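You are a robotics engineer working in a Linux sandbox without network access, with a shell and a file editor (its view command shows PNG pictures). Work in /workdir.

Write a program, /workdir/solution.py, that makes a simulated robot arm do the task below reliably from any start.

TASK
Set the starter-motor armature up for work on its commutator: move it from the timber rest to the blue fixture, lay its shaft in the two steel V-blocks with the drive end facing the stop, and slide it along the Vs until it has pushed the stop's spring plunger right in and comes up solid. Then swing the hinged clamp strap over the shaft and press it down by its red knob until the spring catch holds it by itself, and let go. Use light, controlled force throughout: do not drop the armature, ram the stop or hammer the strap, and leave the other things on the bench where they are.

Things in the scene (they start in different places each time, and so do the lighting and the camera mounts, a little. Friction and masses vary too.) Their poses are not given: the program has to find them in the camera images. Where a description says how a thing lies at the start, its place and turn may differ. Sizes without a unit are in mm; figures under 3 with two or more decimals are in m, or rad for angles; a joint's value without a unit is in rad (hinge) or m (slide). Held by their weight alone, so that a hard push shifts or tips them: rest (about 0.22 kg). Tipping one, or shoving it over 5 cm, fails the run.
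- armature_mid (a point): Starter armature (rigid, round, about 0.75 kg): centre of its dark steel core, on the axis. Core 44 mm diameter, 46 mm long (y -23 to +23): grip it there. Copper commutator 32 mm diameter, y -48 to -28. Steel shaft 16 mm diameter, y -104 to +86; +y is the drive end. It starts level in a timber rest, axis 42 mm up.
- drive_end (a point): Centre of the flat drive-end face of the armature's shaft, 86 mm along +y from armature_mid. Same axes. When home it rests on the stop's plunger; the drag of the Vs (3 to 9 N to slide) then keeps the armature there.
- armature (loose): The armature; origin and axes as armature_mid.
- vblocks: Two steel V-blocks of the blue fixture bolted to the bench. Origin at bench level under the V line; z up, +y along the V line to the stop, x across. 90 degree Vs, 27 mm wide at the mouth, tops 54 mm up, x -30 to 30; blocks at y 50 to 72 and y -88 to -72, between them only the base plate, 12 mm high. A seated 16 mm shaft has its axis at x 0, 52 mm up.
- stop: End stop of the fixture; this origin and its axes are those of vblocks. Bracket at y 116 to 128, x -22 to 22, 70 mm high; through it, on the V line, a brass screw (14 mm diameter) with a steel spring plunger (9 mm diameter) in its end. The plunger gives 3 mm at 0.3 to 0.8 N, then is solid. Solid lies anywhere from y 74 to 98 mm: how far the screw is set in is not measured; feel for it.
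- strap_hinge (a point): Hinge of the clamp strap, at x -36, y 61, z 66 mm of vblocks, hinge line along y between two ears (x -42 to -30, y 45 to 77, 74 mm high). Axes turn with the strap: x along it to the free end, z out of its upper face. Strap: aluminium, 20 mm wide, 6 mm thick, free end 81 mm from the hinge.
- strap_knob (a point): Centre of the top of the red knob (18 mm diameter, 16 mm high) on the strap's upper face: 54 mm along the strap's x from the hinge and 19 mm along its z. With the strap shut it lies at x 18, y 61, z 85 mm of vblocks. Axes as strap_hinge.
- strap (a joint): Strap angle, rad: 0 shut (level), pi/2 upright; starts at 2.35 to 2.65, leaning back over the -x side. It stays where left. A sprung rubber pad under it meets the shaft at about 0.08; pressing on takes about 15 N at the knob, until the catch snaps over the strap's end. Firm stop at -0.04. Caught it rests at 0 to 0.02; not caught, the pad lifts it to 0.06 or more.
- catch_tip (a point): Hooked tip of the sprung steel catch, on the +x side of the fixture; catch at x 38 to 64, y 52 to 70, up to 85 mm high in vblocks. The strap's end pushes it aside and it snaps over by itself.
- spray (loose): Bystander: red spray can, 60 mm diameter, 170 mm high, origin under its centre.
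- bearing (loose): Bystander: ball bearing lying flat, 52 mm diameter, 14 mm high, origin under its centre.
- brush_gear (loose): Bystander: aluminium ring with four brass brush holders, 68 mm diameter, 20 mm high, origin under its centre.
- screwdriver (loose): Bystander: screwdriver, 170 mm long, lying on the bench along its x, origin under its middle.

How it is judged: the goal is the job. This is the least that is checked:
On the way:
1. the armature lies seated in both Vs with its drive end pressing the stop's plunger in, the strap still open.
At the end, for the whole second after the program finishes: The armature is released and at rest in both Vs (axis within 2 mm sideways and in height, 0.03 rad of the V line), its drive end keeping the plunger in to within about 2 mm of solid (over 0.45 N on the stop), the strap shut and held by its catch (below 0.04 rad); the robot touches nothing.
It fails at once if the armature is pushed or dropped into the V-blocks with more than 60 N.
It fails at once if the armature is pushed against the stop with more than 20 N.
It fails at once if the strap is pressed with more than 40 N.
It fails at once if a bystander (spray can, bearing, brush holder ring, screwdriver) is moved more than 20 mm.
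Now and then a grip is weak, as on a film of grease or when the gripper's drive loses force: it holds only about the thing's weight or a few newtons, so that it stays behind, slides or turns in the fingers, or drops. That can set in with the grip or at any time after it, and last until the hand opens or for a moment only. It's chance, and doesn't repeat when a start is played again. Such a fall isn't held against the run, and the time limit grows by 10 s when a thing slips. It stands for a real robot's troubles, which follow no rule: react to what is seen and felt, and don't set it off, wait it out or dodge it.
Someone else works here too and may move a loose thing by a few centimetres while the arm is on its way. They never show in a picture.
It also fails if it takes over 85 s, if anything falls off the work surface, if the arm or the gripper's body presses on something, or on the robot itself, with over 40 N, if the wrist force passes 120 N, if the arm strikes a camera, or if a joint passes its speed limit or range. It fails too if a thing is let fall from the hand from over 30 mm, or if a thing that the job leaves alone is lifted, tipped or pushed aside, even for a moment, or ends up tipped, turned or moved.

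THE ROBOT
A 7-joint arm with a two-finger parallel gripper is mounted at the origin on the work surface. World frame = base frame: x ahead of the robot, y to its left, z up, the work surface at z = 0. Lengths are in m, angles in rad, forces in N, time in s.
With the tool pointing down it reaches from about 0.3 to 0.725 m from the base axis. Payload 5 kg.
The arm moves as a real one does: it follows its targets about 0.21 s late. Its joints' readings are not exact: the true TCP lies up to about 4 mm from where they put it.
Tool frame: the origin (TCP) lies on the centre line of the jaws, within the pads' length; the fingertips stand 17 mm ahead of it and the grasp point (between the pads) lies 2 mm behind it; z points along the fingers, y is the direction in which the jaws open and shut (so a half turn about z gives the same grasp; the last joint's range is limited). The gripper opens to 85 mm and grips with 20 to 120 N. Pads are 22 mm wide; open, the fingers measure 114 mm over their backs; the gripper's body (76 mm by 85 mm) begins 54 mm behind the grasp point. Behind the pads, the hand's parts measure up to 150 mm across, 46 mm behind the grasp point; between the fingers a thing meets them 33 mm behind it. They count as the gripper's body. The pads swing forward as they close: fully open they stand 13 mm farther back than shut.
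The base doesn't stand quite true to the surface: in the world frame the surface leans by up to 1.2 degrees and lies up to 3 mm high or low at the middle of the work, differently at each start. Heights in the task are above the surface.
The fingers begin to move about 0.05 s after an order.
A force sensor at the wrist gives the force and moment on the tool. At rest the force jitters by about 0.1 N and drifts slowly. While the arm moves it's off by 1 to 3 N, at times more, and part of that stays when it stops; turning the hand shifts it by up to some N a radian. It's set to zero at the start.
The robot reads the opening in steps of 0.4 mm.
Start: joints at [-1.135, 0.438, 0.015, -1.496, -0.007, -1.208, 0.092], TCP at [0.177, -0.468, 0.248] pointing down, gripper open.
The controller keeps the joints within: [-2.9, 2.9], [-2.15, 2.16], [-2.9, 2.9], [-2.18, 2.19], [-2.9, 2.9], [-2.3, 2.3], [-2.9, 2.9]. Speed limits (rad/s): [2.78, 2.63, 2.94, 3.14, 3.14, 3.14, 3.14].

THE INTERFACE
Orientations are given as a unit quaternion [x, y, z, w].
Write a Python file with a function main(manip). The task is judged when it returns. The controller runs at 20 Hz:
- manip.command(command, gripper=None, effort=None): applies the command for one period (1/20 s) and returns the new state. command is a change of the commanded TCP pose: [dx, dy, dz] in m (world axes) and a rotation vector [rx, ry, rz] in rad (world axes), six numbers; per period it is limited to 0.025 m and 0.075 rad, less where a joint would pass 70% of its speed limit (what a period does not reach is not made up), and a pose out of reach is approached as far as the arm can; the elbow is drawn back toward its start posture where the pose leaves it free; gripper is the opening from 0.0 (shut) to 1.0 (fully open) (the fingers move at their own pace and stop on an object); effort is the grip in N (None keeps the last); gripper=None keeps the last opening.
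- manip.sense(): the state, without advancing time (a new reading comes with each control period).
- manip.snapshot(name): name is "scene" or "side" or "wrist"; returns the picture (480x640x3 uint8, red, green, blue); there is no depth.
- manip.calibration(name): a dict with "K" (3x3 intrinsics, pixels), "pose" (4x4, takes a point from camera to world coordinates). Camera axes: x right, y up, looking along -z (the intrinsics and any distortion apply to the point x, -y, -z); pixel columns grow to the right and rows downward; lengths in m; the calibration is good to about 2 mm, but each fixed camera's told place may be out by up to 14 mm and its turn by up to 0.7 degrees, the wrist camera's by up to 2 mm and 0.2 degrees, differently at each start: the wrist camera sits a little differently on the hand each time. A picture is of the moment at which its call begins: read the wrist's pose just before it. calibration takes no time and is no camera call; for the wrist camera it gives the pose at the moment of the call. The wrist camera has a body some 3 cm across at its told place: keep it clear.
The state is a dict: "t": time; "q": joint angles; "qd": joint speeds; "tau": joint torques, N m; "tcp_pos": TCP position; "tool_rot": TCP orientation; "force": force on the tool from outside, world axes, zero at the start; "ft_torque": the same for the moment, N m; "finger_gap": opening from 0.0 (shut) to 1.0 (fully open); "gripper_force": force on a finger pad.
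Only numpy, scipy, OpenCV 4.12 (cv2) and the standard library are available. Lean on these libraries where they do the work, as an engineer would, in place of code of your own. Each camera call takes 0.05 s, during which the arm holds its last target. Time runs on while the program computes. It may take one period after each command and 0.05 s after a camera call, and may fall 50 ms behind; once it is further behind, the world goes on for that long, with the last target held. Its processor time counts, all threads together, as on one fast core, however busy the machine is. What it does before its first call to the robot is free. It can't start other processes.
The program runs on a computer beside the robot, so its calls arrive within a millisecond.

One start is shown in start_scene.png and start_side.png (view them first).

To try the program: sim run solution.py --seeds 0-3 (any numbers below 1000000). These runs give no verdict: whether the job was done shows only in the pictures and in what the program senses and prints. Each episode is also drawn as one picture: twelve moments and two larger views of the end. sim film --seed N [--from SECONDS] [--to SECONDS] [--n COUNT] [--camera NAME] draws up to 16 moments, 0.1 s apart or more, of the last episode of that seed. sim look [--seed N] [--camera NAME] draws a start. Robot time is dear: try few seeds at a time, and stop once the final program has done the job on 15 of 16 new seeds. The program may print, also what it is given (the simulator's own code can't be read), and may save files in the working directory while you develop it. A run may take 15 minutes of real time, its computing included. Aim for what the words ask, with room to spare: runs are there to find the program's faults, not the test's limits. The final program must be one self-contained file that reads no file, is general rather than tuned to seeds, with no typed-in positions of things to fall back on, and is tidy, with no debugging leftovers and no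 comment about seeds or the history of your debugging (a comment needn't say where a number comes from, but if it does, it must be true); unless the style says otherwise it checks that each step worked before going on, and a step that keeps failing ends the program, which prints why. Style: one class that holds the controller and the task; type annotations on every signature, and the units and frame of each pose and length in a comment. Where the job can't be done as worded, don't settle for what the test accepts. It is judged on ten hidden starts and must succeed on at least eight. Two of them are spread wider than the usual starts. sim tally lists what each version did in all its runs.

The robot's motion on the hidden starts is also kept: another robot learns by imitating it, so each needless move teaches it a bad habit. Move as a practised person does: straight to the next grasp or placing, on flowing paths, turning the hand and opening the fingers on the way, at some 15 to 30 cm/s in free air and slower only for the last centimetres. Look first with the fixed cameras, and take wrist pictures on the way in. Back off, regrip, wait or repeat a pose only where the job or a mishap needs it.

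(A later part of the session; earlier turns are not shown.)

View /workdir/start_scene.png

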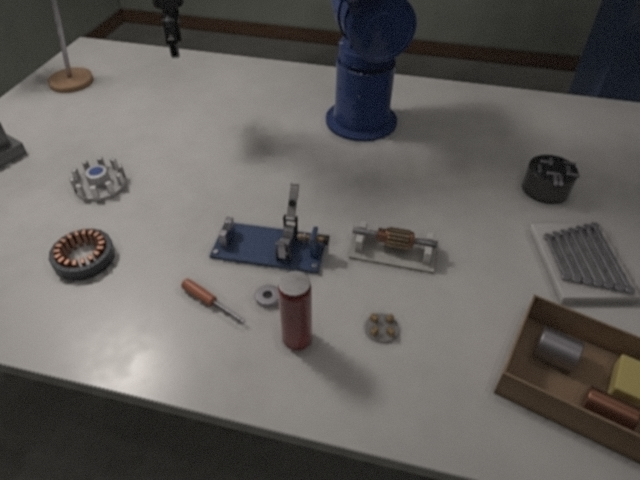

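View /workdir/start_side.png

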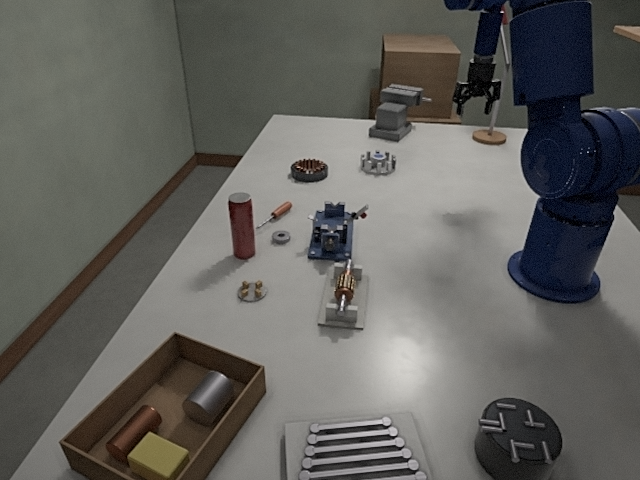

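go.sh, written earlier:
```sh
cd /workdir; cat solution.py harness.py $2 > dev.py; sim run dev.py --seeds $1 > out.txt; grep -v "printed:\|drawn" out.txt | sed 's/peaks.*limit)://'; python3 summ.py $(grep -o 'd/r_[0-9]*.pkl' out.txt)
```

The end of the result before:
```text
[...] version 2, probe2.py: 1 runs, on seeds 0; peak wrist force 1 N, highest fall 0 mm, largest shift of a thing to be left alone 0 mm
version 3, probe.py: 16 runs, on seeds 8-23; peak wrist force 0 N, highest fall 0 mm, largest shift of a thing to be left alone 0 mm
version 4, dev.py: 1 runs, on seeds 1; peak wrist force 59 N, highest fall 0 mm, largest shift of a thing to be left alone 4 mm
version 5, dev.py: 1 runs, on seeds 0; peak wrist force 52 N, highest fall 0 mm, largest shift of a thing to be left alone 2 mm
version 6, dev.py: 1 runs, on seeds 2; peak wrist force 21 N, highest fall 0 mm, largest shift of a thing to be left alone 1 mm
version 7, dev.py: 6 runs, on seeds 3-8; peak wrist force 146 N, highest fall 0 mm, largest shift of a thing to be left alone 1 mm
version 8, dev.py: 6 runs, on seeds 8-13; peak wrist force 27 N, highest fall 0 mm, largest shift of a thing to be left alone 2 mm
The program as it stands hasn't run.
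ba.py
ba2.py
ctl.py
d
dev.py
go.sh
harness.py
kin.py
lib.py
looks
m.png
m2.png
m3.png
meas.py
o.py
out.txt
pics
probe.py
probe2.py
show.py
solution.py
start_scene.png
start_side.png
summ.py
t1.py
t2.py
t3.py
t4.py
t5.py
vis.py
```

```bash
cd /workdir && cat -n solution.py | sed -n '720,746p;993,1140p'
```

```text
   720	        return lambda points: sample(black.astype(np.float32), project(view, points)[None])[0] > 0.5
   721	
   722	    def see_armature(self, view: View) -> None:
   723	        """Refine the lying armature's pose from a wrist picture; it may have been moved some centimetres."""
   724	        if not in_view(view, self.armature[:3, 3], 70):
   725	            return
   726	        small = shrunk(view, min(0.6, 0.7 * np.linalg.norm(self.armature[:3, 3] - view[2][:3, 3])))
   727	        features = [armature_features(small[0])]
   728	        _, rough = search([small], features, ARMATURE_PARTS, self.armature, np.arange(-0.4, 0.5, 0.2), 0.06)
   729	        score, rough = search([small], features, ARMATURE_PARTS, rough, [-0.1, -0.05, 0, 0.05, 0.1, np.pi], 0.02)
   730	        if score < 0.5:
   731	            return
   732	        height, slope = (0.02, 0.2) if self.astray else (0.003, 0.004)
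   733	        doubt = covariance(rough, [0.02, 0.02, height, slope, 0.001, 0.05])
   734	        starts = [yawed(rough, yaw) @ make_pose([0, 0, 0], turn("x", pitch))
   735	                  for yaw, pitch in [(0, 0), (-0.04, 0), (0.04, 0)] + self.astray * [(0, -0.2), (0, 0.2)]]
   736	        covered = self.behind_fingers(view)
   737	        pose, _, agree = max((fit(view, armature_edges, start, rough, doubt, [0.005, 0.0025, 0.0012, 0.001], covered)
   738	                              for start in starts), key=lambda result: result[2].mean())
   739	        if agree.mean() > 0.45:
   740	            axis = pose[:3, 1] * [1, 1, abs(pose[2, 1]) > 0.06]
   741	            self.armature, self.sighted = lying(pose[:3, 3], axis), True
   742	
   743	    def note_grip(self) -> None:
   744	        """Measure how the armature sits between the pads, and keep its look there."""
   745	        view = self.picture("wrist")
   746	        held = np.linalg.inv(self.seen_from) @ self.armature
   993	
   994	    def push_home(self) -> bool:
   995	        """Push until the stop is solid, starting afresh if the shaft wedges short of it."""
   996	        for _ in range(3):
   997	            if self.push():
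   998	                return True
   999	            print("The shaft did not come up solid.")
  1000	            if self.local(self.armature[:3, 3])[1] > HOME_RANGE[1] + 0.006:
  1001	                break
  1002	            self.arrive(0.003)
  1003	        return False
  1004	
  1005	    # ---- Clamping it ----
  1006	
  1007	    def strap_vector(self, tcp: Array) -> Array:
  1008	        """Hand vector (world) for work on the strap, with the TCP at `tcp` (m, vblocks frame)."""
  1009	        return upright_hand(self.fixture, tcp, 0.0)
  1010	
  1011	    def get_behind_strap(self) -> bool:
  1012	        """Take the shut fingers down behind the open strap's end."""
  1013	        start = sweep_tcp(BEHIND_STRAP) + [-0.004, 0, -0.005]
  1014	        x, y, z = self.tcp()
  1015	        behind = self.strap_vector(np.array([start[0] - 0.004, start[1], 0.125]))
  1016	        if y < -0.05:  # from the shaft's end the way leads round the strap
  1017	            beside = self.strap_vector(np.array([start[0] - 0.006, 0.0, 0.135]))
  1018	            beside[5] += 0.2 * (self.target[5] - beside[5])
  1019	            corners = [at_height(self.target, self.fixture[2, 3] + 0.11), beside, behind]
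  1020	        else:
  1021	            height = self.fixture[2, 3] + 0.185
  1022	            corners = [at_height(self.target, height), at_height(behind, height)]
  1023	        self.tare()
  1024	        return self.travel([*corners, self.strap_vector(start)], rounding=0.012, goal=lambda: self.strap_vector(start),
  1025	                           look=True, stop=self.bumped)
  1026	
  1027	    def swing(self) -> bool:
  1028	        """Swing the strap over until it is about to meet the catch."""
  1029	        self.arrive(0.005)
  1030	        self.tare()
  1031	        arc = [self.strap_vector(sweep_tcp(angle)) for angle in np.linspace(BEHIND_STRAP, ABOVE_CATCH, 30)]
  1032	        return self.travel(arc, speed=0.11, rounding=0.003, stop=lambda: self.bumped(22.0))
  1033	
  1034	    def press(self) -> bool:
  1035	        """Press the knob down to the strap's firm stop and lift off; True if the strap stays down."""
  1036	        stop_z = on_strap(FIRM_STOP, KNOB_ALONG, KNOB_ABOVE)[2] + FINGERTIP  # the TCP's there (m, vblocks frame)
  1037	        loads = [0.0] * 3
  1038	        firm = False
  1039	        for _ in range(160):
  1040	            force = self.force()
  1041	            if force[2] > 3.0 >= max(loads):
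  1042	                stop_z += np.clip(self.tcp()[2] - CATCH_TRAVEL - stop_z, 0.0, 0.006)
  1043	            left = self.tcp()[2] - stop_z
  1044	            firm = left < 0.0045 and force[2] > max(loads[-3] + 4.0, 14.0)
  1045	            if firm or self.bumped(MOST_PRESS) or left < -0.005:
  1046	                break
  1047	            loads.append(force[2])
  1048	            speed = np.interp(left, [0.004, 0.006], [0.004, 0.009])
  1049	            yielding = np.clip(0.0005 * beyond(force[:2], 1.5), -0.005, 0.005)
  1050	            self.creep([0.35 * speed + yielding[0], yielding[1], -speed])
  1051	        bottom = touching = self.tcp()[2]
  1052	        self.creep([0, 0, 0.06])
  1053	        for _ in range(40):
  1054	            if self.tcp()[2] > bottom + 0.005:
  1055	                break
  1056	            self.creep([0, 0, 0.02 if self.force()[2] > 12.0 else 0.008])
  1057	            if self.force()[2] > 2.5:
  1058	                touching = self.tcp()[2]
  1059	        return bool(firm and touching - bottom < 0.0043)
  1060	
  1061	    def clamp(self) -> None:
  1062	        for _ in range(3):
  1063	            if self.get_behind_strap() and self.swing() and (self.press() or self.press()):
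  1064	                self.travel([at_height(self.target, self.target[2] + 0.04)])
  1065	                self.arrive(0.005)
  1066	                return
  1067	            print("The strap is not caught.")
  1068	        raise RuntimeError("the strap could not be latched")
  1069	
  1070	    def run(self) -> None:
  1071	        self.survey()
  1072	        for _ in range(6):
  1073	            if (self.in_vs() or self.transfer()) and self.get_behind_shaft() and self.push_home():
  1074	                self.clamp()
  1075	                print("The armature is home and clamped.")
  1076	                return
  1077	            self.recover()
  1078	        raise RuntimeError("the armature could not be brought home")
  1079	
  1080	
  1081	def main(manip: Any) -> None:
  1082	    try:
  1083	        ArmatureJob(manip).run()
  1084	    except RuntimeError as reason:
  1085	        print(f"Stopped: {reason}.")
```

```bash
cd /workdir && cat > mk.sh <<'E'
# mk.sh phase from to gap_mm
cat > f.py <<F
def FAULT(r,g):
    n=sum(m[0]=='$1' for m in r.marks)
    if r.phase=='$1' and n==0 and $2<=r.j.state['t']-r.t0<$3: return $4/85
    return g
F
E
bash mk.sh carry 0 0.9 45; bash go.sh 14 f.py; cp m.png mA.png; bash mk.sh carry 1.2 1.8 47; bash go.sh 15 f.py; cp m.png mB.png; cat out.txt | head
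```

```text
seed 14: ran (30.04 s, 0.29 s of it while the program computed)
   {'wrist_N': 35.31, 'joint_speed': 0.29}
    The armature slipped.
    The armature is home and clamped.
    survey@0.0(0N) reach@0.3(2N) grip@3.5(13N) carry@3.9=FAIL(6N) recover@5.2(3N) reach@5.9(2N) grip@7.3(23N) carry@7.8(23N) lower@10.1(7N) get_behind_shaft@11.7(2N) push_home@13.4(10N) get_behind_strap@18.0(2N) swing@20.6(5N) press@22.4=FAIL(38N) press@24.6(20N)
    d/r_5062865541.pkl
1 run
d/r_5062865541.pkl fix [581.7 135.2] cans [array([795.5,  57.9,  85.0])]
  lay [ -0.6 -29.6  47.0] W [-0.1  0.3 -6.4] COM -0.01301040841233178
   [' [  1.1 -19.1  50.5   5.4  -1.3 -10.5]']
  push y [ 0.6 -0.1  0.2 -0.1 -0.3 -0.1  7.1  3.9  3.5  3.5  3.5  3.6  3.5  5.3  4.5  3.9  3.5  3.9  3.8  3.7  3.8  4.3  8.0 -0.3]
  push z [ 0.0  0.3 -0.0 -0.1 -0.1 -0.1  0.6 -2.2 -2.2 -2.6 -2.8 -2.8 -2.4 -0.8 -2.1 -2.5 -2.7 -2.3 -2.4 -2.5 -2.5 -2.5 -2.6 -0.1]
  tcp z [72.3 68.2 67.8 67.6 68.6 69.7 70.0 70.2 70.3 70.5 70.7 70.8] end [   0.8 -109.6   70.9] tail [ 4.3  4.0  6.6  9.3  8.0  3.6  3.7  2.8 -0.3]
  press bottom [ 15.4  60.3 101.5] Fz [ 0  0  0  0  0  0  0  0  0  0  0  0  5  7  8  8  7  5  9 10 10 11 11 18 17 13  7  6  6  6  6  5  4  0] lift 2.723518529205208
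seed 15: ran (37.1 s, 0.75 s of it while the program computed)
   {'wrist_N': 49.46, 'joint_speed': 0.4}
    The armature slipped.
    The armature did not reach the Vs.
    The armature is home and clamped.
    survey@0.0(0N) reach@0.4(3N) grip@4.2(6N) carry@4.7=FAIL(9N) recover@6.8(2N) reach@8.5(3N) grip@10.9(40N) carry@11.4=FAIL(51N) put_back@11.5(44N) recover@11.6(47N) reach@12.7(2N) grip@14.0(20N) carry@14.4(22N) lower@16.7(8N) get_behind_shaft@19.9(2N) push_home@21.5(11N) get_behind_strap@27.1(3N) swing@29.6(4N) press@31.5(21N)
    d/r_5136596039.pkl
1 run
d/r_5136596039.pkl fix [ 492.2 -227.5] cans [array([802.2,  70.0,  85.0])]
  lay [ -2.6 -31.2  62.6] W [ 0.4 -0.1 -8.1] COM 1.7759106612105906
   [' [  0.8 -19.6  43.2  -7.4   0.9 -10.0]', ' [  1.3 -18.7  50.3 -18.0  -1.2 -14.1]', ' [  2.3 -19.6  52.1 -18.2  -0.8 -15.2]']
  push y [-0.1  0.4  0.1  0.7  0.1  0.2  0.1  4.6  4.4  4.0  4.0  4.3  3.9  4.1  3.9  4.0  3.9  4.1  4.3  4.2  4.1  4.1  4.0  4.0  4.2  4.6  8.4  9.1]
  push z [ 0.2  0.1  0.0 -0.1  0.5  0.2 -0.0 -1.8 -2.3 -2.9 -2.9 -2.5 -2.8 -2.7 -2.7 -2.8 -3.1 -2.8 -2.7 -2.7 -2.7 -2.8 -2.9 -2.6 -2.7 -2.5 -2.8 -3.1]
  tcp z [70.0 66.8 65.8 68.3 68.4 68.6 68.8 68.9 69.1 69.3 69.4 69.6 69.8 70.0] end [   1.1 -106.7   70.2] tail [ 5.6  7.7  8.4  9.0 10.8  9.0  9.1  7.1 -0.3]
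  press bottom [12.1 60.5 99.7] Fz [ 1  0  0  1  1  0  1  0  5  7 10  8  5  8  8  8  7  6  8  9 10 10 10 11 11 17 18 11  7  6  6  6  5  1  0  0] lift 2.6511042207964266
seed 15: ran (37.1 s, 0.75 s of it while the program computed)
  peaks (forces smoothed over 0.04 s; joint_speed as a share of its limit): {'wrist_N': 49.46, 'joint_speed': 0.4}
  printed:
    The armature slipped.
    The armature did not reach the Vs.
    The armature is home and clamped.
    survey@0.0(0N) reach@0.4(3N) grip@4.2(6N) carry@4.7=FAIL(9N) recover@6.8(2N) reach@8.5(3N) grip@10.9(40N) carry@11.4=FAIL(51N) put_back@11.5(44N) recover@11.6(47N) reach@12.7(2N) grip@14.0(20N) carry@14.4(22N) lower@16.7(8N) get_behind_shaft@19.9(2N) push_home@21.5(11N) get_behind_strap@27.1(3N) swing@29.6(4N) press@31.5(21N)
    d/r_5136596039.pkl
seed 15 drawn, picture: /workdir/pics/film_36_15.png
1 run
```

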